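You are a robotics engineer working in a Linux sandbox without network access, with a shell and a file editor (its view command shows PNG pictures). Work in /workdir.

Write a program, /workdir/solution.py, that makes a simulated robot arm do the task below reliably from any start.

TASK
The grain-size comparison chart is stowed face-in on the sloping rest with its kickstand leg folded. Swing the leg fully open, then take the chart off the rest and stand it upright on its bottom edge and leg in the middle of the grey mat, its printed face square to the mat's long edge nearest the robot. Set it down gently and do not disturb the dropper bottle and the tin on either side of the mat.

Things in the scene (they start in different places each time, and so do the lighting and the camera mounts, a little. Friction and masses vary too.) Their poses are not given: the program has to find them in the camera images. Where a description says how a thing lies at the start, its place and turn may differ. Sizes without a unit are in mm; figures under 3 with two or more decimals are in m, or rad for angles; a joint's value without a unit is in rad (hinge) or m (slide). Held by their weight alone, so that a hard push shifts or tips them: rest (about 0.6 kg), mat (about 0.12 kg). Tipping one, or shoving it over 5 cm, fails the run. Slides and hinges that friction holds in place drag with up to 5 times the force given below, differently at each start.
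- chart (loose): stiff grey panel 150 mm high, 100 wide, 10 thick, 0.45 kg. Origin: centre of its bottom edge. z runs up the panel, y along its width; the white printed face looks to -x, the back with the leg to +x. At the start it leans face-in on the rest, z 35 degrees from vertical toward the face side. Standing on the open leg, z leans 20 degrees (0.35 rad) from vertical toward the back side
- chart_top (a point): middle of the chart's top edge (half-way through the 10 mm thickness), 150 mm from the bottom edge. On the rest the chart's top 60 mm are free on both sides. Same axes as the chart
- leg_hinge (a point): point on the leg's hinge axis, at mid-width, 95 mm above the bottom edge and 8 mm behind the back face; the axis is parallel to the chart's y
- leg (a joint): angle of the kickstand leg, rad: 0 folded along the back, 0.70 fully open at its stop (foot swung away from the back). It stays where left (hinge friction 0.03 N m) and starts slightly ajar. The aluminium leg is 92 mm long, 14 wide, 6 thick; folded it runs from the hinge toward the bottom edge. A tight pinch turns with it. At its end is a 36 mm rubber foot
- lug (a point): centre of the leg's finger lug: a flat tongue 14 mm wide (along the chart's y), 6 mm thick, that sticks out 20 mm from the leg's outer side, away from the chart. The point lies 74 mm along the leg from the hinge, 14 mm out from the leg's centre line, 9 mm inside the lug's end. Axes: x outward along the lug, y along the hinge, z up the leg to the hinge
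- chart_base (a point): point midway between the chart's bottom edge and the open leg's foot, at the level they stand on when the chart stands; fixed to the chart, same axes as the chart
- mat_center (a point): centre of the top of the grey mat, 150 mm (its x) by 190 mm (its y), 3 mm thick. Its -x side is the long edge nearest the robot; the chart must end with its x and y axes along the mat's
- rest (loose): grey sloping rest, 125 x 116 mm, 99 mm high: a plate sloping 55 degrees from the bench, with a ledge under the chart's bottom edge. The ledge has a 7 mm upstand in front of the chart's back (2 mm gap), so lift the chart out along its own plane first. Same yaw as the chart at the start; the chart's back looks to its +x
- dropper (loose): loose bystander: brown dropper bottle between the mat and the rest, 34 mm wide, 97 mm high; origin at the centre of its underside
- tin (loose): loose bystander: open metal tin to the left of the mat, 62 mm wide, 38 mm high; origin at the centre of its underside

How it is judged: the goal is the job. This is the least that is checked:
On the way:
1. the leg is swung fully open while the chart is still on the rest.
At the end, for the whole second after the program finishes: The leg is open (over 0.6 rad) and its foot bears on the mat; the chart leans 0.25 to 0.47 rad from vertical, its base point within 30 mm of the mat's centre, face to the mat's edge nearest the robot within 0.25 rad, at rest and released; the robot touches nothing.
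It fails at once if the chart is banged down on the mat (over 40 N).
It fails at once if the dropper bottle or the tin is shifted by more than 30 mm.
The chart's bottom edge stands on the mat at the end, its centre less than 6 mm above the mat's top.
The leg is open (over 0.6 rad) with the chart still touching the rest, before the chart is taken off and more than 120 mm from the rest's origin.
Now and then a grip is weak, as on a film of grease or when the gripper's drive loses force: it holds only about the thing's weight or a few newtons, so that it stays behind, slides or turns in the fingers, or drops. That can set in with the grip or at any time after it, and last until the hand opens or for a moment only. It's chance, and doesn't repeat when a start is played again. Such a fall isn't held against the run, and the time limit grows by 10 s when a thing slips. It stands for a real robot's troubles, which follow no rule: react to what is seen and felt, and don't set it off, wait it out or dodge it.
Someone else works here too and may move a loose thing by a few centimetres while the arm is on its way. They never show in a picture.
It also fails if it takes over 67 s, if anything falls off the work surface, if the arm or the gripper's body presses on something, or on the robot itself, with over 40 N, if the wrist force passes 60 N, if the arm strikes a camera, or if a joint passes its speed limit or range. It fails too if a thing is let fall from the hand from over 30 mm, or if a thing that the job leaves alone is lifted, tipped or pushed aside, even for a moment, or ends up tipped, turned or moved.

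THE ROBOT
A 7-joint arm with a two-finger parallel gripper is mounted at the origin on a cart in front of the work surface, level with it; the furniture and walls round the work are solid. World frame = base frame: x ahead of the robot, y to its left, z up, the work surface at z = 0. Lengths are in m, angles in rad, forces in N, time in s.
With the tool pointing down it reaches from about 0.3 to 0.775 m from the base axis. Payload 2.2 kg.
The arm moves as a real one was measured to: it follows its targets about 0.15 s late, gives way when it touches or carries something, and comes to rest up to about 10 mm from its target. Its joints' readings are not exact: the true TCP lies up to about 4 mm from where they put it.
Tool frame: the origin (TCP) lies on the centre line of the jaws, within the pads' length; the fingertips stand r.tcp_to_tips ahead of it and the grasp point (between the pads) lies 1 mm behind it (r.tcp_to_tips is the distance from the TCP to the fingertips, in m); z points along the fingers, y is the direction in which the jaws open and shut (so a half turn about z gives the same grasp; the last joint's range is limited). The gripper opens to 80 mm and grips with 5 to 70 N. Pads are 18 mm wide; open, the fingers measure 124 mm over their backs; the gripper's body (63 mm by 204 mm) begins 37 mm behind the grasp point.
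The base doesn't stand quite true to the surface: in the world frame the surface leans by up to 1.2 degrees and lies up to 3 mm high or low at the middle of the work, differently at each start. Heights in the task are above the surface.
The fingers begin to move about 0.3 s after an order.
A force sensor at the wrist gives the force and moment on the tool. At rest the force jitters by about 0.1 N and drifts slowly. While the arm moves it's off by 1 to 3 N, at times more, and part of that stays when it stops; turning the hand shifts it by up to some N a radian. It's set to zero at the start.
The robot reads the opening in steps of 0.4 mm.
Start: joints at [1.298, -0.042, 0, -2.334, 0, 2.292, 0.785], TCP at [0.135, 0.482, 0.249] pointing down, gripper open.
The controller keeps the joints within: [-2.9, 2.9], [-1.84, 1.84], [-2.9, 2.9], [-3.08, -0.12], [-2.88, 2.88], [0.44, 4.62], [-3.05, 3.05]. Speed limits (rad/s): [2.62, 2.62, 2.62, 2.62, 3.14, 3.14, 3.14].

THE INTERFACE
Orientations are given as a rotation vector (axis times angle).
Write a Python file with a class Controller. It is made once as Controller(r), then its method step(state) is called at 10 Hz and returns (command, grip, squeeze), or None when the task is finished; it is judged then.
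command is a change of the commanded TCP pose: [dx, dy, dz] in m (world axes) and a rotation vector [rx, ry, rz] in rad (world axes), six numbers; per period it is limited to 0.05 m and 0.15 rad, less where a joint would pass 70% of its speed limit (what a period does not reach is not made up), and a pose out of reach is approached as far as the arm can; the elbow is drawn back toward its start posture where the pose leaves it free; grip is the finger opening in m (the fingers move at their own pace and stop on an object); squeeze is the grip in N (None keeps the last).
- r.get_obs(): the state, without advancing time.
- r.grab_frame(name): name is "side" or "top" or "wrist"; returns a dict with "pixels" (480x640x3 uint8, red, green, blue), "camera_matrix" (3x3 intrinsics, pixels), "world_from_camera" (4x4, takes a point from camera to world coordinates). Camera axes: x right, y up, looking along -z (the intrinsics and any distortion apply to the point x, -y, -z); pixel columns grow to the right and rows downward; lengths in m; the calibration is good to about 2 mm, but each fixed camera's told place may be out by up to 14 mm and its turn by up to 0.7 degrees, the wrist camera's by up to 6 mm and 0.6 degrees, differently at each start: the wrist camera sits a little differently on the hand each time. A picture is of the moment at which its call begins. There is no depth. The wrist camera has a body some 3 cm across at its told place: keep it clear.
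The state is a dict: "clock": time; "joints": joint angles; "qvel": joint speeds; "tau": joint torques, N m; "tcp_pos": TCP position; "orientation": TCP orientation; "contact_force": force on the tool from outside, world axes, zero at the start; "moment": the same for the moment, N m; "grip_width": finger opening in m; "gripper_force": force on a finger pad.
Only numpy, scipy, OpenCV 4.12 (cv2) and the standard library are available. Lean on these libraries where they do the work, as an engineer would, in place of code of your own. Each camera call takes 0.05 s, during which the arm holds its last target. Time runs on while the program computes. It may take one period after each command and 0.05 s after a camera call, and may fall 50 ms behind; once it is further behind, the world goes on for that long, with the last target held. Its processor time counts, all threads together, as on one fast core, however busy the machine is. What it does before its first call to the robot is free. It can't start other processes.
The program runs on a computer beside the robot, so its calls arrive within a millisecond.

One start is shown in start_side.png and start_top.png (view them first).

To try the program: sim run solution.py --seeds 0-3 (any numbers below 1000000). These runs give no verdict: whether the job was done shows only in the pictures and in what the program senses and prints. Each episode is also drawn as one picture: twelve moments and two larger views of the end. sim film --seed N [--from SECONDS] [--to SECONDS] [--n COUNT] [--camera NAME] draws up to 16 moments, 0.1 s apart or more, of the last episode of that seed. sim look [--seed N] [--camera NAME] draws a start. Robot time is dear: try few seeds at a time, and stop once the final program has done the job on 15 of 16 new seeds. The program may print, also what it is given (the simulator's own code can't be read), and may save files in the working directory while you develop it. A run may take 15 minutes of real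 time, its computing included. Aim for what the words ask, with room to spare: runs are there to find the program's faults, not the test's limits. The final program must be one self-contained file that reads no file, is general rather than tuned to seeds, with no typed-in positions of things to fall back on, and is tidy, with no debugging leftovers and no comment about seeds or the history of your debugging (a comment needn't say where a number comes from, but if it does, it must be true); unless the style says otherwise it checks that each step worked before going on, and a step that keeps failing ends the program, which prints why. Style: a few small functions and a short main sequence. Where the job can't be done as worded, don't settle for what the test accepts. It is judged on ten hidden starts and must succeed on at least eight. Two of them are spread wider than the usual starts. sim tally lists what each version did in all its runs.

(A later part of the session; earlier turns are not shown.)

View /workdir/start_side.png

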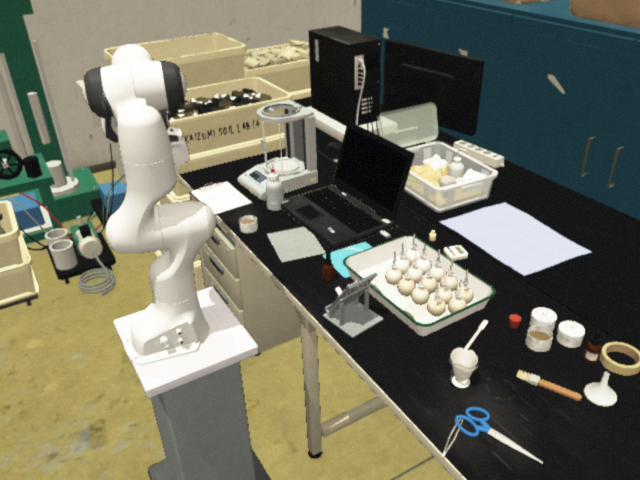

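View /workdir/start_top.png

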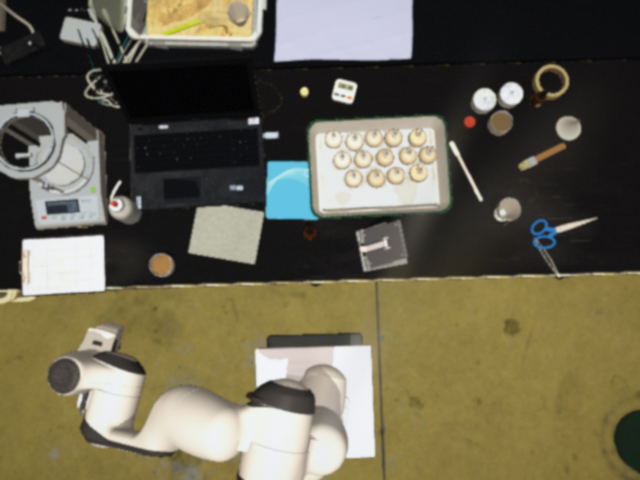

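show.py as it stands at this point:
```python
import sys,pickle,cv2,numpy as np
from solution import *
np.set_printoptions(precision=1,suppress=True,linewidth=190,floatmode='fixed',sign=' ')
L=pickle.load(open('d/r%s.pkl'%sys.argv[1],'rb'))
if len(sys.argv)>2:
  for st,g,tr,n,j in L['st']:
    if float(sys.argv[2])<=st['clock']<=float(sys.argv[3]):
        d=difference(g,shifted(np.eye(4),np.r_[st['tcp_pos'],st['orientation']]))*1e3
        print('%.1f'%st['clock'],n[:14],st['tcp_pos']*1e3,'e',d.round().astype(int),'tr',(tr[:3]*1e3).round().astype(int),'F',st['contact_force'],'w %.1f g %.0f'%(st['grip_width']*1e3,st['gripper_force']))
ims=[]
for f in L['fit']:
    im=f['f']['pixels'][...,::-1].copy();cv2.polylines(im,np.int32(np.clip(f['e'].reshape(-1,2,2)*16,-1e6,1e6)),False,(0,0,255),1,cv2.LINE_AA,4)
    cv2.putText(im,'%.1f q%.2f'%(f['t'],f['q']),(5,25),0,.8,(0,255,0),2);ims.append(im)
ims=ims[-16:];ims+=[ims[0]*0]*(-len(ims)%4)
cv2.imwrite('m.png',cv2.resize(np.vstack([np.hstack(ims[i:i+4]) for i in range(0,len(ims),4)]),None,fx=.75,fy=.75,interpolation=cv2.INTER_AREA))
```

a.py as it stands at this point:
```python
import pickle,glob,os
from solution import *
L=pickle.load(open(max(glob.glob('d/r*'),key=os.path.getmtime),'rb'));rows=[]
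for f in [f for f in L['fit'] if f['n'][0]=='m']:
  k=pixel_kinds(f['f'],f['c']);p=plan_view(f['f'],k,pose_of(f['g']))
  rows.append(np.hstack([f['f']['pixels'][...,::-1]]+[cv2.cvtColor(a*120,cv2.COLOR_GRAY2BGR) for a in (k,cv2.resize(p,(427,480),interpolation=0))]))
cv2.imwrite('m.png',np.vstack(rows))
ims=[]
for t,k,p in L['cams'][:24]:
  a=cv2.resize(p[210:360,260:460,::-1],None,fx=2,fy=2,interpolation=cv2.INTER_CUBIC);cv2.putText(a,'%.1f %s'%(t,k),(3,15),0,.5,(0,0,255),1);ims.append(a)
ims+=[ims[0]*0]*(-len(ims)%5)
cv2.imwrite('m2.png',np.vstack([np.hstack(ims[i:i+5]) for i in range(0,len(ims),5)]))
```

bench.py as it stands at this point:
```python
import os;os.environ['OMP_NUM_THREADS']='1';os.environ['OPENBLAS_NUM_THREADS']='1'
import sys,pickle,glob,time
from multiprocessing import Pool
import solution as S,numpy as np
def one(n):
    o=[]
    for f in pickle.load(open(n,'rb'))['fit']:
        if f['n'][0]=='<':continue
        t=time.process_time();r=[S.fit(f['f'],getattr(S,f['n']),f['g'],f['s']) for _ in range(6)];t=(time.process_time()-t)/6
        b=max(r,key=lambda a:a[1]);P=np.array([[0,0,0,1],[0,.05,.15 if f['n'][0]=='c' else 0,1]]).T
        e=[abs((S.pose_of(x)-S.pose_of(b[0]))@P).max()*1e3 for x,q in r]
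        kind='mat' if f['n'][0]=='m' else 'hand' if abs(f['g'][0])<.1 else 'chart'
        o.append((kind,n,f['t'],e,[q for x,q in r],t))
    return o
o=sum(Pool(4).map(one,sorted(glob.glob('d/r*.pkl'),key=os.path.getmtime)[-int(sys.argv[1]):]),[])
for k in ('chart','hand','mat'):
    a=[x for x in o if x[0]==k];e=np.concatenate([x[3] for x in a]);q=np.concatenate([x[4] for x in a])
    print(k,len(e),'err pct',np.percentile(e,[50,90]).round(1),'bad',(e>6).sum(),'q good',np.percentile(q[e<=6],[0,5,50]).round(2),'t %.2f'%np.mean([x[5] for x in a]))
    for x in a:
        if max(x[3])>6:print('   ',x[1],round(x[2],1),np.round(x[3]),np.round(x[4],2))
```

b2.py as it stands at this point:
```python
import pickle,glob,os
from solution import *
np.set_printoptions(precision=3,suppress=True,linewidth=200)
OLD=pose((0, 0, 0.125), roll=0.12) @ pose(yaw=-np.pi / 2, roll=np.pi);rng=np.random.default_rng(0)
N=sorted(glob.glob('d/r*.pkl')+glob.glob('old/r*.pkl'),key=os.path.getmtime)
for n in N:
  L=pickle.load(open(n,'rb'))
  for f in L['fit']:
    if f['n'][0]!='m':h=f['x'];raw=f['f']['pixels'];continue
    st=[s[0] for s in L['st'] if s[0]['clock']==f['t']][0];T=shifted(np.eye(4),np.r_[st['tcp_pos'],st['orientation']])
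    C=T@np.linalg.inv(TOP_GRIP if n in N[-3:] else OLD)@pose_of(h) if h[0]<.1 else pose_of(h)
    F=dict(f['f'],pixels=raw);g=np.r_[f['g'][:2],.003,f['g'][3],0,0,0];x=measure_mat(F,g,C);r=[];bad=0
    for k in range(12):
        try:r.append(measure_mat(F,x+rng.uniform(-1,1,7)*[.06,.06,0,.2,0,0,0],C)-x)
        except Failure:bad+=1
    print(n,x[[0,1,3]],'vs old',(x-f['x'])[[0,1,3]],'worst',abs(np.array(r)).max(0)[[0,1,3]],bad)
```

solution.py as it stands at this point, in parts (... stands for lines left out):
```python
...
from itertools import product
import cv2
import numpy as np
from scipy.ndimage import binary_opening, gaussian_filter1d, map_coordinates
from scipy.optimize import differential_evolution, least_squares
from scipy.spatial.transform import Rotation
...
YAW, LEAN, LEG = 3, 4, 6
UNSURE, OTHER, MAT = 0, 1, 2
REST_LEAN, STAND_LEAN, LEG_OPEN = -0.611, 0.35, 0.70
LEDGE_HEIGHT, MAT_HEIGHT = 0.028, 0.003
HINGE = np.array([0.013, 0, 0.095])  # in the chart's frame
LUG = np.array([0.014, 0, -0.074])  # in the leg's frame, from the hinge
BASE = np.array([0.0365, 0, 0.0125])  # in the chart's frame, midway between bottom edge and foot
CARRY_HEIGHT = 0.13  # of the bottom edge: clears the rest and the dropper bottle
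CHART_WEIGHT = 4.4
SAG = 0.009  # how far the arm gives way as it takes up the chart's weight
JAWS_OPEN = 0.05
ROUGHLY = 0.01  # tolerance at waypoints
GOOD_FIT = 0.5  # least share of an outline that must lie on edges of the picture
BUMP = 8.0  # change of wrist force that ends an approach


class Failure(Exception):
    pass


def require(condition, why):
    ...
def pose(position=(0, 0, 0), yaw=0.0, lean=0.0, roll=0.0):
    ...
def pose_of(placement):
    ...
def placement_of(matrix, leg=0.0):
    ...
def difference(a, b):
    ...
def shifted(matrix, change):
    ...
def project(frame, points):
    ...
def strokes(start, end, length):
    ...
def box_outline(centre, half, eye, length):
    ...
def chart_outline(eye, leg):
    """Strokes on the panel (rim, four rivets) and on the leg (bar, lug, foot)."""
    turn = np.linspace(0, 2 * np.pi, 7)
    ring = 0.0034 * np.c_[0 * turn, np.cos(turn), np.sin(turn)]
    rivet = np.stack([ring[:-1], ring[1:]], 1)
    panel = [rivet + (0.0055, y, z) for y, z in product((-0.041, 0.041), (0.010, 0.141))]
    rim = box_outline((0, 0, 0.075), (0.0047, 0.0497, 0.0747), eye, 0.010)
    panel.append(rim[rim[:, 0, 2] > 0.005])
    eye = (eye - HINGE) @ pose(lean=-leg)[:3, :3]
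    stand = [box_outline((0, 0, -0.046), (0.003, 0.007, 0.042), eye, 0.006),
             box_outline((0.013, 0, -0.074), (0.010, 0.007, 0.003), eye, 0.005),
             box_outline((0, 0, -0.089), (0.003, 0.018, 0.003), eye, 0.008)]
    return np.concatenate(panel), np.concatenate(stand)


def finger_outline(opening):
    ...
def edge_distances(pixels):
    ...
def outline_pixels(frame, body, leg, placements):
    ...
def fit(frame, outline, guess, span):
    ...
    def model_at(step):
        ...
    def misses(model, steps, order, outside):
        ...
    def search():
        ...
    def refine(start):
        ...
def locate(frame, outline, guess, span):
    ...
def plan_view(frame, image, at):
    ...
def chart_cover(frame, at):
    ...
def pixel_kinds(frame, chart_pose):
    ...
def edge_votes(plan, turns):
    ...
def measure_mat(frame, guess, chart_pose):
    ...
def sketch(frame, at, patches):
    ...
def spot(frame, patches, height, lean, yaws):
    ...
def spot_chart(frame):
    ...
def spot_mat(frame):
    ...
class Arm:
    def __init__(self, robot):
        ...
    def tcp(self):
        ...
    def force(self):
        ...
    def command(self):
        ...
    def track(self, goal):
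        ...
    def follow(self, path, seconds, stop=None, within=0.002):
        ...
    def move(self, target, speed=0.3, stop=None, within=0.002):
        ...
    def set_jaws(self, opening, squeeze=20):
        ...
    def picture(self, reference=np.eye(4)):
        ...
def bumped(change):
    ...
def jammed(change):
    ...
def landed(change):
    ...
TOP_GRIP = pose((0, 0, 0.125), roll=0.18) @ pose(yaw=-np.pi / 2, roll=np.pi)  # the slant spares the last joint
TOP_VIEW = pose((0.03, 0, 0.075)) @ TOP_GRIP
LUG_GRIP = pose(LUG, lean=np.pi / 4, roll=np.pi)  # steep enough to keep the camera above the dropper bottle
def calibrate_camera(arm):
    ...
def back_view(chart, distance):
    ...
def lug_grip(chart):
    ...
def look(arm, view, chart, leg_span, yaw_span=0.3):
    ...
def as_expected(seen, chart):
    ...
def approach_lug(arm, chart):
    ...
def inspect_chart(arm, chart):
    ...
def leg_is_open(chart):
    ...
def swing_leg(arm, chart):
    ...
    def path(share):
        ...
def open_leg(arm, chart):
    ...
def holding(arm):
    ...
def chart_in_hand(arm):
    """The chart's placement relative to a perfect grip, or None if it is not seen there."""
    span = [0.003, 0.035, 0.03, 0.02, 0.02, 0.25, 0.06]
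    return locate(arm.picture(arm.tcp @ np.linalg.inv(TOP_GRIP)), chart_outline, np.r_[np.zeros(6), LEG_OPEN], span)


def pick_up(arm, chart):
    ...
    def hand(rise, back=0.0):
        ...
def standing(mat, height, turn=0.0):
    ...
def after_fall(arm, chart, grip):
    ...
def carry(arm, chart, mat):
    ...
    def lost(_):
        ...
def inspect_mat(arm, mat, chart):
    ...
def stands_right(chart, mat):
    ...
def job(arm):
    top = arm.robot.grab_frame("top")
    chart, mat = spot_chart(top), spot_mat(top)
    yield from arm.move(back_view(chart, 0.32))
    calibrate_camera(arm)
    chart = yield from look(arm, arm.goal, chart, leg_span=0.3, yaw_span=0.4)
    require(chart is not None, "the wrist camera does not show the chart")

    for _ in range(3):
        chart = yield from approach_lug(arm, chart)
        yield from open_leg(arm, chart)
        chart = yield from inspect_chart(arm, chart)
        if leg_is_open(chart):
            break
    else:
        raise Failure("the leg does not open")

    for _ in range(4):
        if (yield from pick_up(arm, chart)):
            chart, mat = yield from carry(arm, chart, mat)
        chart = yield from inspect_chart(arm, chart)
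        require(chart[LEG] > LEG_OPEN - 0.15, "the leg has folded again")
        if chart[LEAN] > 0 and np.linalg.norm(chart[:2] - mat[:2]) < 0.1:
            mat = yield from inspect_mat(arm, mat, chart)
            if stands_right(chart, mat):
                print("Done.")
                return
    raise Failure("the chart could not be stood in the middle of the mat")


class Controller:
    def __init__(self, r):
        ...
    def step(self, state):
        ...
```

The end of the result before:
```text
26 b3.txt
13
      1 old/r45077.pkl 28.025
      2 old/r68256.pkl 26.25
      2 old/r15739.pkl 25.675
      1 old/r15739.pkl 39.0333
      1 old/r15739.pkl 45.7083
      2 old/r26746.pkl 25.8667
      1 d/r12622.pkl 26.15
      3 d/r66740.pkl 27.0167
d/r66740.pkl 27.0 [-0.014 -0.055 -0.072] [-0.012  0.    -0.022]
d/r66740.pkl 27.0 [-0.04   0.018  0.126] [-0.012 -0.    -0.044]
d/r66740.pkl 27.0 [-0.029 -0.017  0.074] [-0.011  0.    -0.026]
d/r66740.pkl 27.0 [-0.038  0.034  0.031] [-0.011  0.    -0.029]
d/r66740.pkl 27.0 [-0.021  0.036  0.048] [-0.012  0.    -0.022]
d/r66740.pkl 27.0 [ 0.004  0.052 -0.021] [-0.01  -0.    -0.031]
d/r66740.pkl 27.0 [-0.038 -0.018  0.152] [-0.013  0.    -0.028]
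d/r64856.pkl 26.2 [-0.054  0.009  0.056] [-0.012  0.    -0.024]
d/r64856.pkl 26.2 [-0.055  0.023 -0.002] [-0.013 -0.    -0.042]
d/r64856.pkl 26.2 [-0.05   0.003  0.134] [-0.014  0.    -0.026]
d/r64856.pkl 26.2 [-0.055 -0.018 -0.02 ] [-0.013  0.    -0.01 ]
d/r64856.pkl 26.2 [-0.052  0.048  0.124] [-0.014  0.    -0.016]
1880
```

```bash
cd /workdir; python3 - <<'E'
s=open('solution.py').read()
s=s.replace('''                return
    raise Failure("the chart could''','''                return
            require(arm.state["clock"] < LAST_RETRY, "the chart does not stand right, and time is too short to redo it")
    raise Failure("the chart could''')
s=s.replace("BUMP = 8.0 ","LAST_RETRY = 49.0  # latest time at which to pick the chart up from the mat again\nBUMP = 8.0 ")
open('solution.py','w').write(s)
E
sim run solution.py --seeds 2000-2007 | grep -v -e drawn -e printed
```

```text
seed 2000: ran (36.49 s, 2.84 s of it while the program computed)
  peaks (forces smoothed over 0.04 s; joint_speed as a share of its limit): {'wrist_N': 6.08, 'joint_speed': 0.54}; upsets: ['mat was moved 18 mm at 25.0 s']
    The chart stands 2 mm from the mat's centre, turned -0.02 rad, leaning 0.33 rad, its leg at 0.70 rad.
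    Done.
seed 2001: ran (54.48 s, 4.22 s of it while the program computed)
  peaks (forces smoothed over 0.04 s; joint_speed as a share of its limit): {'wrist_N': 6.55, 'joint_speed': 0.45}
    The chart slipped in the fingers; gripping again.
    The chart slipped in the fingers; gripping again.
    The chart stands 8 mm from the mat's centre, turned -0.02 rad, leaning 0.35 rad, its leg at 0.70 rad.
    Done.
seed 2002: ran (36.1 s, 3.05 s of it while the program computed)
  peaks (forces smoothed over 0.04 s; joint_speed as a share of its limit): {'wrist_N': 6.99, 'joint_speed': 0.52}
    The chart stands 2 mm from the mat's centre, turned -0.02 rad, leaning 0.35 rad, its leg at 0.69 rad.
    Done.
seed 2003: ran (37.0 s, 2.65 s of it while the program computed)
  peaks (forces smoothed over 0.04 s; joint_speed as a share of its limit): {'wrist_N': 7.15, 'joint_speed': 0.5}
    The chart stands 3 mm from the mat's centre, turned 0.01 rad, leaning 0.34 rad, its leg at 0.70 rad.
    Done.
seed 2004: ran (39.36 s, 2.91 s of it while the program computed)
  peaks (forces smoothed over 0.04 s; joint_speed as a share of its limit): {'wrist_N': 6.54, 'joint_speed': 0.4}; upsets: ['mat was moved 35 mm at 28.3 s']
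    The chart stands 6 mm from the mat's centre, turned 0.03 rad, leaning 0.35 rad, its leg at 0.71 rad.
    Done.
seed 2005: ran (55.38 s, 4.12 s of it while the program computed)
  peaks (forces smoothed over 0.04 s; joint_speed as a share of its limit): {'wrist_N': 8.13, 'joint_speed': 0.52}; upsets: ['mat was moved 27 mm at 45.7 s']
    The chart slipped in the fingers; gripping again.
    The chart slipped in the fingers; gripping again.
    The chart stands 5 mm from the mat's centre, turned 0.00 rad, leaning 0.34 rad, its leg at 0.70 rad.
    Done.
seed 2006: ran (37.62 s, 3.47 s of it while the program computed)
  peaks (forces smoothed over 0.04 s; joint_speed as a share of its limit): {'wrist_N': 6.6, 'joint_speed': 0.54}; upsets: ['mat was moved 24 mm at 26.1 s']
    The chart stands 4 mm from the mat's centre, turned -0.01 rad, leaning 0.33 rad, its leg at 0.69 rad.
    Done.
seed 2007: ran (56.78 s, 5.23 s of it while the program computed)
  peaks (forces smoothed over 0.04 s; joint_speed as a share of its limit): {'wrist_N': 5.84, 'joint_speed': 0.5}; upsets: ['mat was moved 34 mm at 46.1 s']
    The chart slipped in the fingers; gripping again.
    The chart slipped in the fingers; gripping again.
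    The chart stands 6 mm from the mat's centre, turned 0.01 rad, leaning 0.34 rad, its leg at 0.69 rad.
    Done.
8 run
```

```bash
cd /workdir; ./go 2005 | grep -v spot; ./go 2007 | grep -v spot; n=$(ls -t d | head -1 | tr -dc 0-9); python3 show.py $n 20 25 | awk 'NR%2'; sim tally | tail -3
```

View /workdir/m.png

```text
seed 2005: ran (37.45 s, 2.6 s of it while the program computed)
  peaks (forces smoothed over 0.04 s; joint_speed as a share of its limit): {'wrist_N': 5.67, 'joint_speed': 0.53}; upsets: ['mat was moved 27 mm at 27.7 s']
  printed:
      4.3 fit <lamb [ 2.1  3.3 -1.7] [0. 0. 0. 0.] q 0.82
      4.7 fit chart [ 418.3 -251.5   22.6] [ 1.709 -0.636 -0.019  0.081] q 0.97
      6.0 fit chart [ 418.2 -252.8   21.3] [ 1.71  -0.637 -0.022  0.091] q 0.92
      7.3 fit chart [ 419.  -253.5   21.1] [ 1.72  -0.62  -0.033  0.08 ] q 0.85
     18.2 fit chart [ 420.2 -253.3   22.9] [ 1.705 -0.624 -0.036  0.697] q 0.75
     22.9 fit chart [-0.9  0.7  2.2] [0.01  0.012 0.01  0.689] q 0.75
     26.9 fit chart [-0.2  0.8  1.2] [0.01  0.004 0.006 0.693] q 0.72
     26.9 mat [440.2 244.9   3. ] [-0.04] chart base on mat [ 0.005 -0.     0.13   0.196  0.308]
     28.2 fit chart [-0.3  0.7  1.1] [0.01  0.004 0.004 0.695] q 0.67
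     28.2 mat [460.4 226.1   3. ] [-0.04] chart base on mat [-0.026  0.017  0.043  0.01   0.361]
     31.4 stopped [-0.518 -0.673 -0.088] [0.461 0.226 0.124]
     34.1 fit chart [420.5 229.    5.7] [-0.03   0.328  0.014  0.69 ] q 0.57
     36.1 mat [460.4 224.1   5.7] [-0.04] chart base on mat [-0.001  0.004  0.     0.01   0.328]
    The chart stands 4 mm from the mat's centre, turned 0.01 rad, leaning 0.33 rad, its leg at 0.69 rad.
    The chart stands 4 mm from the mat's centre, turned 0.01 rad, leaning 0.33 rad, its leg at 0.69 rad.
    Done.
    log 10251
seed 2005 drawn, picture: /workdir/pics/film_63_2005.png
1 run
seed 2007: ran (58.13 s, 5.17 s of it while the program computed)
  peaks (forces smoothed over 0.04 s; joint_speed as a share of its limit): {'wrist_N': 6.27, 'joint_speed': 0.49}; upsets: ['mat was moved 34 mm at 47.2 s']
  printed:
      4.2 fit <lamb [-2.2  2.9 -0.8] [0. 0. 0. 0.] q 0.94
      4.6 fit chart [ 411.3 -305.1   22.5] [ 1.873 -0.629 -0.036  0.063] q 0.99
      6.2 fit chart [ 410.2 -305.5   22.8] [ 1.844 -0.633 -0.015  0.063] q 0.93
      7.5 fit chart [ 410.8 -306.5   21.1] [ 1.841 -0.638 -0.012  0.049] q 0.88
     18.6 fit chart [ 410.2 -305.7   23.8] [ 1.835 -0.627 -0.01   0.706] q 0.71
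     22.9 fit chart [  4.3   7.8 -17.7] [ 0.014  0.003 -0.033  0.693] q 0.64
    The chart slipped in the fingers; gripping again.
     25.4 stopped [ 0.049  2.571 -0.227] [ 0.428 -0.378  0.126]
     28.3 fit chart [ 410.7 -307.    23.1] [ 1.831 -0.62  -0.014  0.715] q 0.71
     32.9 fit chart [ -1.5  -1.1 -16.7] [0.005 0.017 0.007 0.693] q 0.65
    The chart slipped in the fingers; gripping again.
     35.7 stopped [-0.224  2.458  2.892] [ 0.427 -0.378  0.126]
     38.5 fit chart [ 411.3 -307.    24.1] [ 1.837 -0.622 -0.014  0.707] q 0.72
     43.0 fit chart [-0.2 -1.1 -0.6] [-0.002 -0.001 -0.008  0.701] q 0.63
     47.9 fit chart [-0.1 -1.7  0.1] [-0.001  0.004 -0.007  0.704] q 0.74
     47.9 mat [460.6 253.9   3. ] [0.13] chart base on mat [-0.017  0.021  0.13   0.173  0.309]
     49.1 fit chart [ 0.2 -2.8  1.2] [ 0.01   0.002 -0.005  0.696] q 0.73
     49.1 mat [461.3 256.1   3. ] [0.12] chart base on mat [-0.005 -0.004  0.044  0.029  0.361]
     52.0 stopped [ 0.606 -1.949  0.326] [0.463 0.258 0.125]
     54.8 fit chart [421.8 252.6   6.6] [0.133 0.34  0.012 0.691] q 0.70
     56.8 mat [461.7 253.1   6.6] [0.13] chart base on mat [-0.001  0.005 -0.     0.003  0.34 ]
    The chart stands 5 mm from the mat's centre, turned 0.00 rad, leaning 0.34 rad, its leg at 0.69 rad.
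    The chart stands 5 mm from the mat's centre, turned 0.00 rad, leaning 0.34 rad, its leg at 0.69 rad.
    Done.
    log 80918
seed 2007 drawn, picture: /workdir/pics/film_64_2007.png
1 run
20.0 pick_up/move [ 436.3 -405.3  165.0] e [ -3   7 -10  -1 -18   6] tr [ 2 -7 -1] F [ 0.7 -1.0  0.1] w 49.9 g 0
20.2 pick_up/move [ 437.2 -403.1  159.1] e [ -5  12 -14  -1 -11   6] tr [ 1 -6 -2] F [ 1.1  0.2  0.4] w 49.9 g 0
20.4 pick_up/move [ 436.0 -396.2  145.1] e [ -6  12 -10  -5 -11   4] tr [ 0 -4 -1] F [ 1.3 -0.2 -1.0] w 49.9 g 0
20.6 pick_up/move [ 434.2 -388.8  131.9] e [ -6  10  -4  -8 -10   2] tr [-2 -3  1] F [ 0.8 -0.2  0.0] w 49.9 g 0
20.8 pick_up/move [ 431.5 -382.1  126.0] e [-3  5 -1 -6 -6  1] tr [-3 -2  2] F [ 0.2 -0.5 -0.2] w 49.9 g 0
21.0 pick_up/set_ja [ 429.0 -377.8  125.5] e [-1  1  0 -1 -2  1] tr [-3 -2 12] F [ 0.8 -0.1 -0.3] w 49.9 g 0
21.2 pick_up/set_ja [ 427.5 -376.5  126.7] e [ 1  0 -2  2  2  1] tr [-3 -2 12] F [ 0.3 -0.5 -0.3] w 49.9 g 0
21.4 pick_up/set_ja [ 427.3 -376.3  126.3] e [ 1  0 -1  2  3  1] tr [-3 -2 12] F [ 0.8 -0.7 -0.3] w 39.3 g 0
21.6 pick_up/set_ja [ 427.3 -376.3  126.3] e [ 1 -1 -1  2  4  0] tr [-3 -2 12] F [ 1.2 -0.8 -0.1] w 19.3 g 0
21.9 pick_up/set_ja [ 427.4 -376.7  126.1] e [ 1  0 -1  3  5  0] tr [-3 -2 12] F [ 1.3 -1.3 -0.6] w 9.4 g 70
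22.1 pick_up/move [ 427.4 -376.7  126.1] e [ 1 -1  2  3  6 -1] tr [-3 -2 11] F [ 1.1 -0.1 -2.2] w 9.4 g 70
22.3 pick_up/move [ 428.6 -377.5  130.3] e [ 1 -4  4  8 11 -3] tr [-3 -2 10] F [ 1.7 -0.5 -4.6] w 9.4 g 70
22.5 pick_up/move [ 428.4 -380.0  134.4] e [ 2 -5  6 15 15 -2] tr [-3 -2  9] F [ 0.4  0.3 -4.4] w 9.4 g 70
22.7 pick_up/move [ 429.5 -382.5  138.6] e [ 1 -3  4 17 19  0] tr [-3 -2  9] F [ 0.5  0.6 -5.3] w 9.4 g 70
22.9 pick_up/move [ 429.9 -385.5  143.9] e [ 0  0 -1 18 19 -1] tr [-3 -2  9] F [ 1.1 -0.3 -5.0] w 9.4 g 70
23.6 pick_up/move [ 429.1 -385.2  145.8] e [ 1  0 -6 14 14 -4] tr [-2 -3  7] F [ 0.8 -0.5 -4.6] w 9.4 g 70
23.8 pick_up/move [ 428.6 -384.1  143.9] e [ 1  1 -8  9 10 -5] tr [-1 -3  6] F [ 1.4 -0.9 -4.8] w 9.4 g 70
23.9 pick_up/move [ 428.4 -382.8  138.1] e [ 1  1 -8  2  5 -6] tr [-1 -3  6] F [ 0.8 -1.0 -4.7] w 9.4 g 70
24.1 pick_up/move [ 428.1 -381.2  132.3] e [ 1  1 -6 -5 -1 -7] tr [ 0 -4  5] F [ 0.1  0.7 -4.1] w 9.4 g 70
24.4 pick_up/move [ 428.3 -379.3  129.3] e [ 1  0 -6 -9 -5 -5] tr [ 0 -4  5] F [ 0.1  0.8 -3.5] w 9.4 g 70
24.6 pick_up/move [ 428.4 -378.3  127.6] e [  0  -1  -4 -12  -8  -5] tr [ 0 -5  3] F [-0.3  1.3 -2.0] w 9.4 g 70
24.8 pick_up/move [ 428.4 -378.0  127.1] e [  0  -1  -4 -12  -9  -5] tr [ 0 -5  2] F [ 0.0  1.7 -1.4] w 9.4 g 70
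24.9 pick_up/move [ 428.4 -377.9  127.0] e [  0  -1  -4 -12  -9  -4] tr [ 1 -6  0] F [ 0.2  1.8 -0.9] w 9.4 g 70
version 18, dev.py: 1 runs, on seeds 16; peak wrist force 8 N, highest fall 0 mm, largest shift of a thing to be left alone 5 mm
version 19, solution.py as it stands: 8 runs, on seeds 2000-2007; peak wrist force 8 N, highest fall 1 mm, largest shift of a thing to be left alone 5 mm
version 20, dev.py: 2 runs, on seeds 2005,2007; peak wrist force 6 N, highest fall 0 mm, largest shift of a thing to be left alone 4 mm
```

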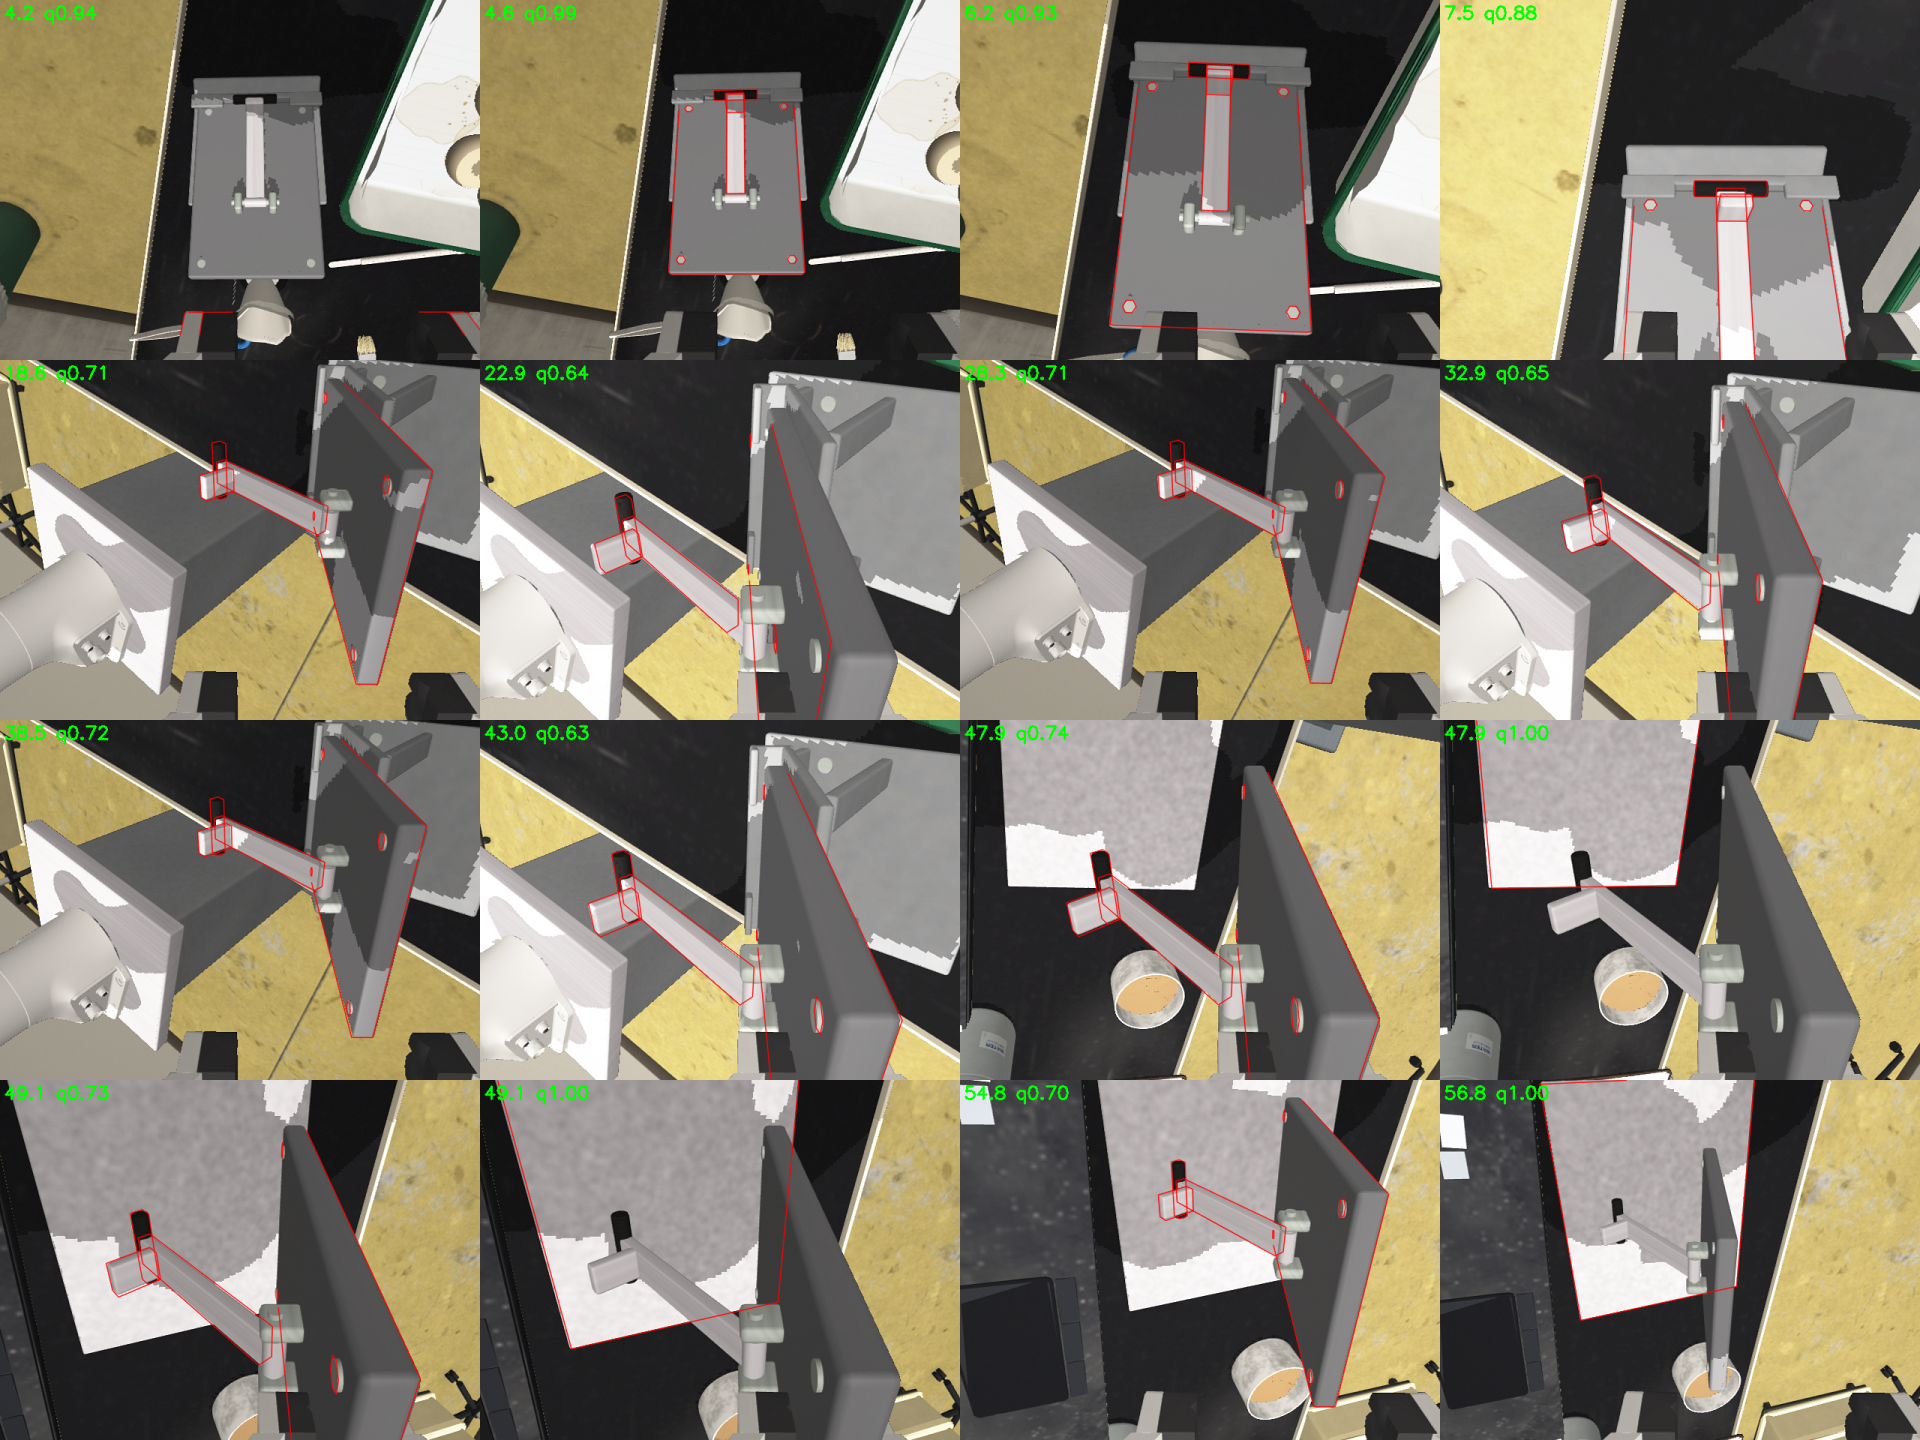

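```bash
cd /workdir; cat > a.py <<'E'
import pickle,glob
from solution import *
from scipy.optimize import minimize
F=[f for n in glob.glob('d/r*') for f in pickle.load(open(n,'rb'))['fit'] if f['n'][0]=='c' and f['q']>.68][::2]
M=[edge_distances(f['f']['pixels']) for f in F]
def cost(p):
    p=p/1e3;t=[]
    for f,m in zip(F,M):
        eye=np.linalg.solve(pose_of(f['x']),f['f']['world_from_camera'])[:3,3]
        b=np.concatenate([box_outline((.005+p[0],s*p[1],p[2]),(p[0],p[3],p[4]),eye,.004) for s in (-1,1)])
        e=outline_pixels(f['f'],b,np.empty((0,2,3)),f['x'][None])[0];c,a=(e[::2]+e[1::2])/2,e[1::2]-e[::2]
        t.append(np.minimum(map_coordinates(m,[np.rint(np.arctan2(a[:,1],a[:,0])*12/np.pi)%12,c[:,1],c[:,0]],order=1,cval=6),6).mean())
    return np.mean(t)
r=differential_evolution(cost,[(5,8),(10,15),(93,97),(2,4),(5,9)],popsize=6,maxiter=18,polish=False);print(r.x,r.fun)
E
python3 a.py
```

```text
[ 6.41964811 13.26272993 95.52456551  2.36609021  6.13413325] 2.1539180278778076
```

```bash
cd /workdir; cat > bench.py <<'E'
import os;os.environ['OMP_NUM_THREADS']='1';os.environ['OPENBLAS_NUM_THREADS']='1'
import sys,pickle,glob,time
from multiprocessing import Pool
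import solution as S,numpy as np
def one(n):
    o=[]
    for f in pickle.load(open(n,'rb'))['fit']:
        if f['n'][0]!='c' or f['q']<.5:continue
        hand=abs(f['g'][0])<.1;sp=eval(sys.argv[1]) if hand else f['s'];g=np.r_[np.zeros(6),.7] if hand else f['g']
        K=(10 if f['x'][2]<-.012 else 2) if hand else 1
        t=time.process_time();r=[S.fit(f['f'],S.chart_outline,g,sp) for _ in range(K)];t=(time.process_time()-t)/K
        o.append(('hand' if hand else 'chart',n,f['t'],[np.linalg.norm((x-f['x'])[:3])*1e3 for x,q in r],[q for x,q in r],t,[x[2]*1e3 for x,q in r],f['x'][2]*1e3))
    return o
o=sum(Pool(4).map(one,glob.glob('d/r*.pkl')+glob.glob('old/r*.pkl')),[])
for k in ('chart','hand'):
    a=[x for x in o if x[0]==k];e=np.concatenate([x[3] for x in a]);q=np.concatenate([x[4] for x in a])
    print(k,len(e),'diff',np.percentile(e,[50,90]).round(1),'q',np.percentile(q,[0,2,10,50]).round(2),'t %.2f'%np.mean([x[5] for x in a]))
    for x in a:
        if max(x[3])>7 or min(x[4])<.52 or(k=='hand' and min(x[6])<-5):print('   ',x[1],round(x[2],1),'d',round(max(x[3])),'z was',round(x[7]),np.round(x[6]),np.round(min(x[4]),2))
E
python3 - <<'E'
s=open('solution.py').read()
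s=s.replace('''    eye = (eye - HINGE)''','''    panel += [box_outline((0.0114, y, 0.0953), (0.0064, 0.0025, 0.0062), eye, 0.006) for y in (-0.013, 0.013)]
    eye = (eye - HINGE)''').replace("(rim, four rivets)","(rivets, rim, hinge blocks)")
s=s.replace("[0.003, 0.035, 0.03, 0.02, 0.02, 0.25, 0.06]","[0.0008, 0.035, 0.03, 0.015, 0.006, 0.25, 0.06]  # it can only slide and turn between the pads")
open('solution.py','w').write(s)
E
python3 bench.py "[0.0008, 0.035, 0.03, 0.015, 0.006, 0.25, 0.06]"
```

```text
chart 168 diff [0.7 2.1] q [0.61 0.66 0.72 0.81] t 0.35
    old/r40725.pkl 16.8 d 7 z was 29 [34.] 0.78
hand 262 diff [1.2 4. ] q [0.52 0.56 0.63 0.68] t 0.21
    d/r80918.pkl 22.9 d 19 z was -18 [-3. -2. -2. -3. -2. -1. -2. -1. -2. -3.] 0.63
    d/r80918.pkl 32.9 d 5 z was -17 [-19. -20. -20. -18. -20. -20. -20. -18. -21. -20.] 0.68
    old/r43927.pkl 22.9 d 18 z was -17 [-1. -1. -1. -1. -1. -1. -1. -0. -1. -2.] 0.6
    old/r56852.pkl 23.2 d 4 z was 8 [7. 6.] 0.52
    old/r40725.pkl 21.6 d 3 z was -12 [-11. -12.] 0.56
    old/r29291.pkl 25.6 d 2 z was -7 [-7. -8.] 0.7
    old/r29291.pkl 27.5 d 3 z was -10 [-7. -9.] 0.71
```

```bash
cd /workdir; sim run solution.py --seeds 3000-3007 | grep -v -e drawn -e printed; sim run solution.py --seeds 3008-3015 | grep -v -e drawn -e printed; sim tally | tail -2; python3 -c "
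import cv2,glob,numpy as np
ims=[]
for s in range(3000,3016):
    i=cv2.imread(glob.glob('pics/film_*_%d.png'%s)[0])[-450:]
    a=np.hstack([cv2.resize(i[:,:600],(320,240),interpolation=cv2.INTER_AREA),i[80:320,690:1040]]);a=cv2.convertScaleAbs(a,alpha=1.35);cv2.putText(a,str(s),(330,230),0,.7,(0,0,255),2);ims.append(a)
ims+=[ims[0]*0]*2
cv2.imwrite('m.png',np.vstack([np.hstack(ims[i:i+3]) for i in range(0,18,3)]))"; wc -l solution.py; grep -n -i -e seed -e pickle -e 'open(' solution.py; awk 'length>120' solution.py
```

View /workdir/m.png

```text
seed 3000: ran (36.35 s, 2.7 s of it while the program computed)
  peaks (forces smoothed over 0.04 s; joint_speed as a share of its limit): {'wrist_N': 7.47, 'joint_speed': 0.52}; upsets: ['mat was moved 17 mm at 25.3 s']
    The chart stands 3 mm from the mat's centre, turned -0.02 rad, leaning 0.33 rad, its leg at 0.70 rad.
    Done.
seed 3001: ran (35.68 s, 2.73 s of it while the program computed)
  peaks (forces smoothed over 0.04 s; joint_speed as a share of its limit): {'wrist_N': 5.78, 'joint_speed': 0.53}
    The chart stands 8 mm from the mat's centre, turned -0.01 rad, leaning 0.35 rad, its leg at 0.70 rad.
    Done.
seed 3002: ran (36.23 s, 2.88 s of it while the program computed)
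  peaks (forces smoothed over 0.04 s; joint_speed as a share of its limit): {'wrist_N': 5.68, 'joint_speed': 0.51}
    The chart stands 2 mm from the mat's centre, turned -0.02 rad, leaning 0.33 rad, its leg at 0.70 rad.
    Done.
seed 3003: ran (37.06 s, 2.71 s of it while the program computed)
  peaks (forces smoothed over 0.04 s; joint_speed as a share of its limit): {'wrist_N': 6.48, 'joint_speed': 0.51}
    The chart stands 2 mm from the mat's centre, turned -0.01 rad, leaning 0.34 rad, its leg at 0.71 rad.
    Done.
seed 3004: ran (45.18 s, 3.32 s of it while the program computed)
  peaks (forces smoothed over 0.04 s; joint_speed as a share of its limit): {'wrist_N': 6.73, 'joint_speed': 0.54}
    The chart slipped in the fingers; gripping again.
    The chart stands 2 mm from the mat's centre, turned -0.02 rad, leaning 0.33 rad, its leg at 0.70 rad.
    Done.
seed 3005: ran (36.99 s, 2.84 s of it while the program computed)
  peaks (forces smoothed over 0.04 s; joint_speed as a share of its limit): {'wrist_N': 5.39, 'joint_speed': 0.52}; upsets: ['mat was moved 35 mm at 27.2 s']
    The chart stands 5 mm from the mat's centre, turned 0.03 rad, leaning 0.36 rad, its leg at 0.70 rad.
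    Done.
seed 3006: ran (37.15 s, 3.1 s of it while the program computed)
  peaks (forces smoothed over 0.04 s; joint_speed as a share of its limit): {'wrist_N': 6.51, 'joint_speed': 0.46}; upsets: ['mat was moved 27 mm at 27.3 s']
    The chart stands 5 mm from the mat's centre, turned -0.02 rad, leaning 0.34 rad, its leg at 0.71 rad.
    Done.
seed 3007: ran (54.07 s, 3.62 s of it while the program computed)
  peaks (forces smoothed over 0.04 s; joint_speed as a share of its limit): {'wrist_N': 7.91, 'joint_speed': 0.55}; upsets: ['mat was moved 22 mm at 27.4 s']
    The chart stands 9 mm from the mat's centre, turned -0.15 rad, leaning 0.33 rad, its leg at 0.69 rad.
    The chart stands 2 mm from the mat's centre, turned -0.02 rad, leaning 0.33 rad, its leg at 0.69 rad.
    Done.
8 run
seed 3008: ran (37.23 s, 3.18 s of it while the program computed)
  peaks (forces smoothed over 0.04 s; joint_speed as a share of its limit): {'wrist_N': 7.42, 'joint_speed': 0.5}; upsets: ['mat was moved 26 mm at 27.0 s']
    The chart stands 2 mm from the mat's centre, turned 0.00 rad, leaning 0.35 rad, its leg at 0.70 rad.
    Done.
seed 3009: ran (36.13 s, 2.68 s of it while the program computed)
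  peaks (forces smoothed over 0.04 s; joint_speed as a share of its limit): {'wrist_N': 5.08, 'joint_speed': 0.51}; upsets: ['mat was moved 21 mm at 24.9 s']
    The chart stands 1 mm from the mat's centre, turned -0.00 rad, leaning 0.35 rad, its leg at 0.70 rad.
    Done.
seed 3010: ran (37.92 s, 3.07 s of it while the program computed)
  peaks (forces smoothed over 0.04 s; joint_speed as a share of its limit): {'wrist_N': 6.06, 'joint_speed': 0.5}; upsets: ['mat was moved 18 mm at 26.0 s']
    The chart stands 5 mm from the mat's centre, turned 0.00 rad, leaning 0.35 rad, its leg at 0.70 rad.
    Done.
seed 3011: ran (35.78 s, 3.03 s of it while the program computed)
  peaks (forces smoothed over 0.04 s; joint_speed as a share of its limit): {'wrist_N': 6.38, 'joint_speed': 0.55}; upsets: ['mat was moved 27 mm at 25.1 s']
    The chart stands 3 mm from the mat's centre, turned -0.02 rad, leaning 0.34 rad, its leg at 0.70 rad.
    Done.
seed 3012: ran (35.93 s, 2.77 s of it while the program computed)
  peaks (forces smoothed over 0.04 s; joint_speed as a share of its limit): {'wrist_N': 5.1, 'joint_speed': 0.44}
    The chart stands 3 mm from the mat's centre, turned -0.00 rad, leaning 0.35 rad, its leg at 0.70 rad.
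    Done.
seed 3013: ran (36.19 s, 2.54 s of it while the program computed)
  peaks (forces smoothed over 0.04 s; joint_speed as a share of its limit): {'wrist_N': 6.93, 'joint_speed': 0.45}
    The chart stands 2 mm from the mat's centre, turned 0.00 rad, leaning 0.36 rad, its leg at 0.69 rad.
    Done.
seed 3014: ran (39.86 s, 2.81 s of it while the program computed)
  peaks (forces smoothed over 0.04 s; joint_speed as a share of its limit): {'wrist_N': 6.33, 'joint_speed': 0.42}; upsets: ['mat was moved 22 mm at 28.6 s']
    The chart stands 5 mm from the mat's centre, turned -0.02 rad, leaning 0.35 rad, its leg at 0.70 rad.
    Done.
seed 3015: ran (36.21 s, 2.86 s of it while the program computed)
  peaks (forces smoothed over 0.04 s; joint_speed as a share of its limit): {'wrist_N': 7.54, 'joint_speed': 0.55}; upsets: ['mat was moved 17 mm at 25.2 s']
    The chart stands 6 mm from the mat's centre, turned -0.02 rad, leaning 0.35 rad, its leg at 0.70 rad.
    Done.
8 run
version 20, dev.py: 2 runs, on seeds 2005,2007; peak wrist force 6 N, highest fall 0 mm, largest shift of a thing to be left alone 4 mm
version 21, solution.py as it stands: 16 runs, on seeds 3000-3015; peak wrist force 8 N, highest fall 1 mm, largest shift of a thing to be left alone 4 mm
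598 solution.py
433:def leg_is_open(chart):
550:    return offset < 0.016 and abs(base[YAW]) < 0.1 and abs(base[LEAN] - STAND_LEAN) < 0.06 and leg_is_open(chart)
565:        if leg_is_open(chart):
```

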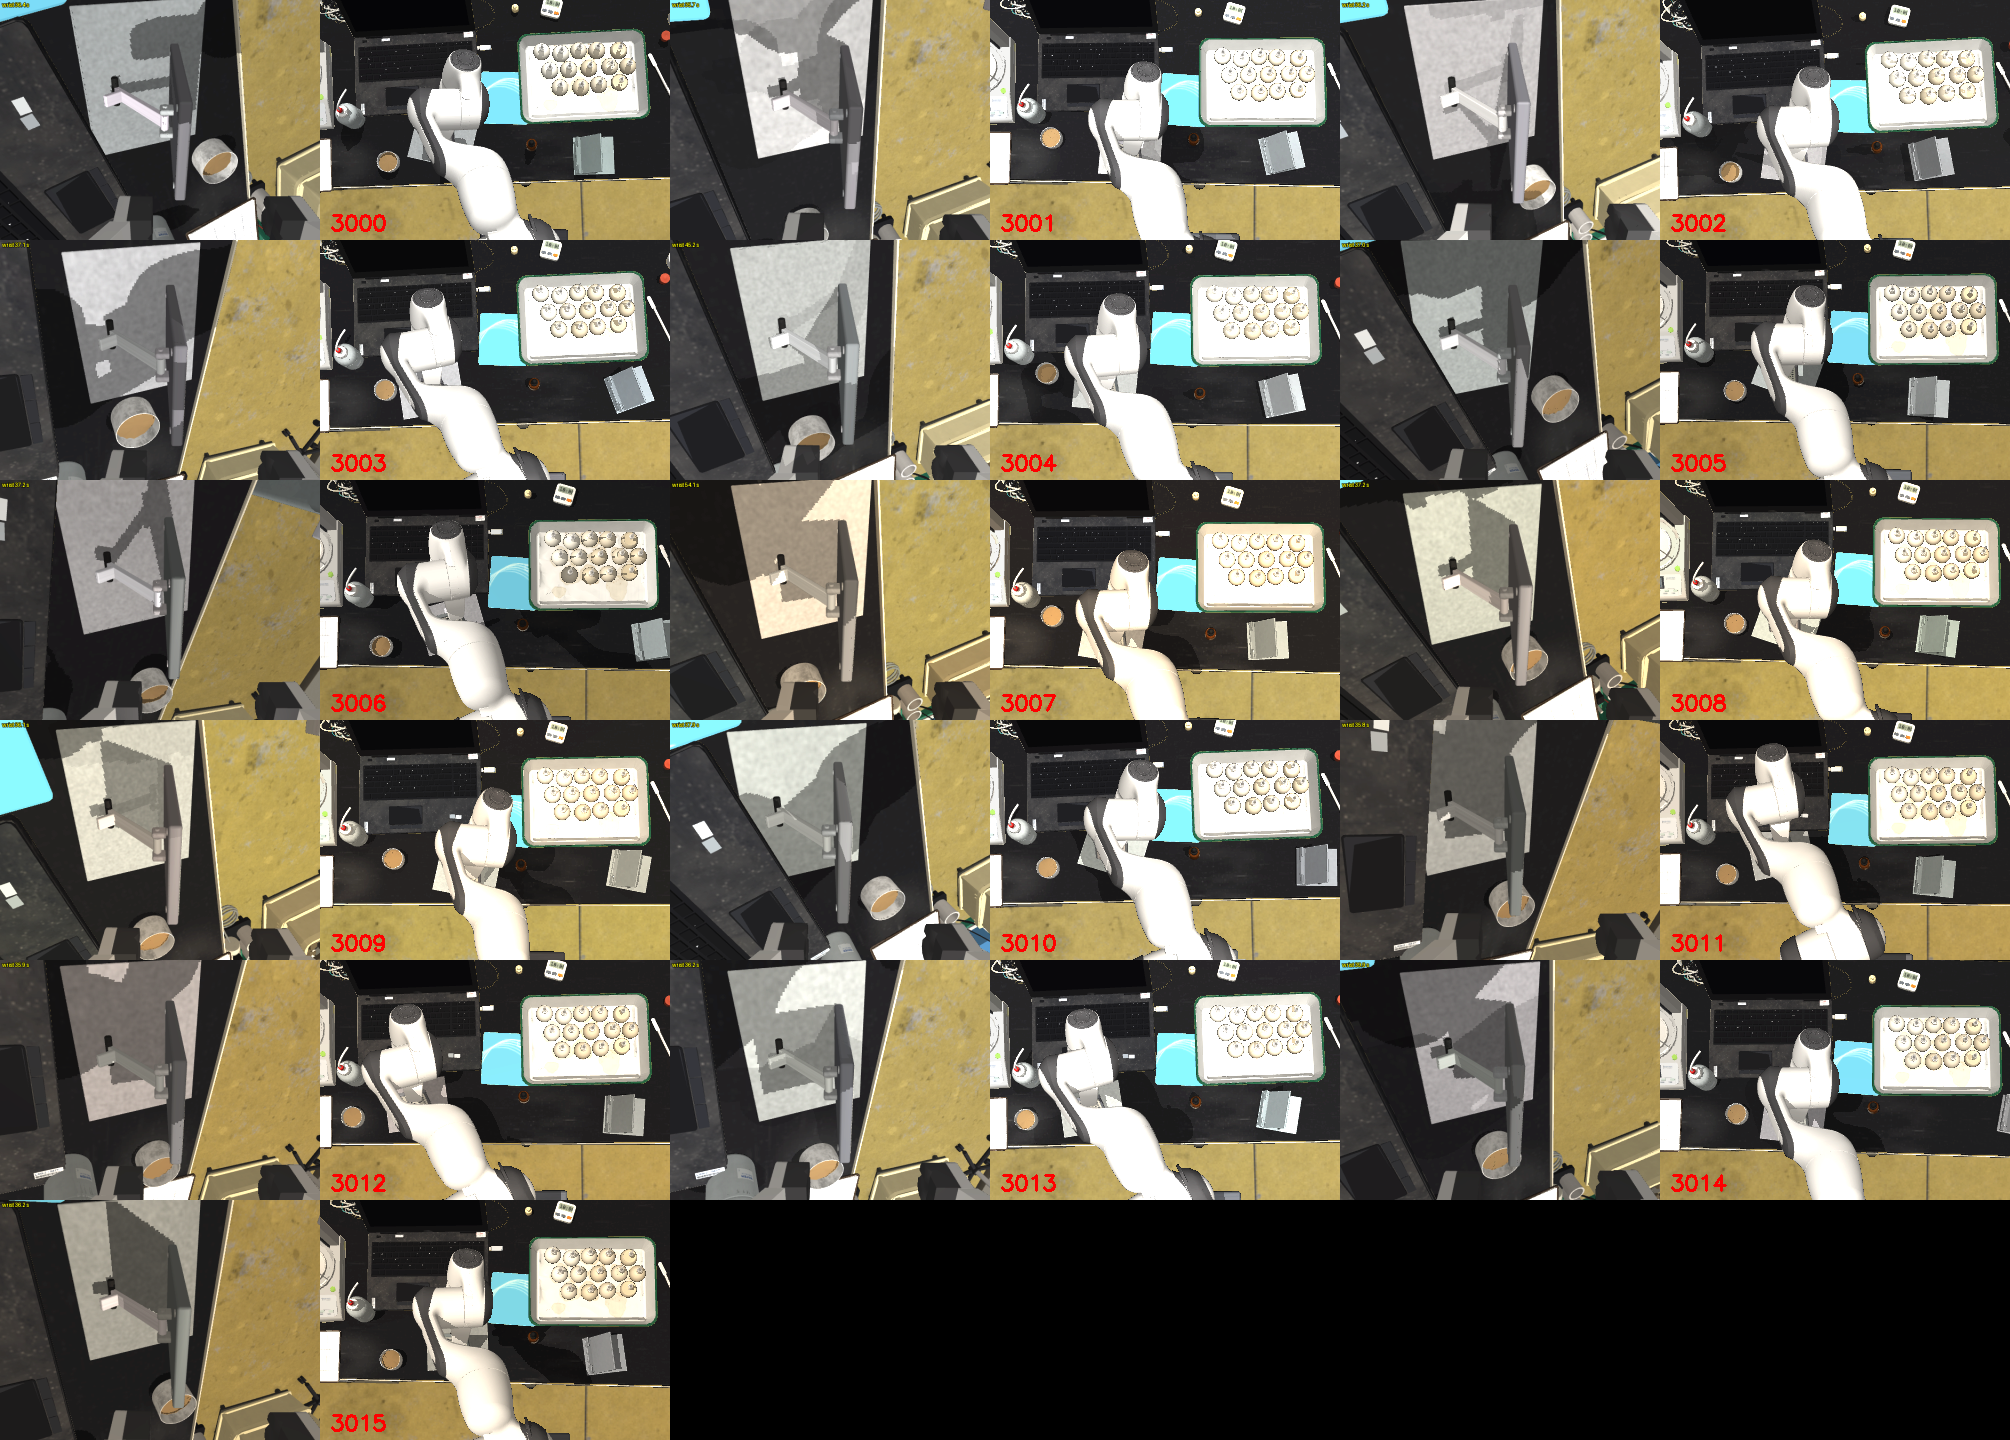

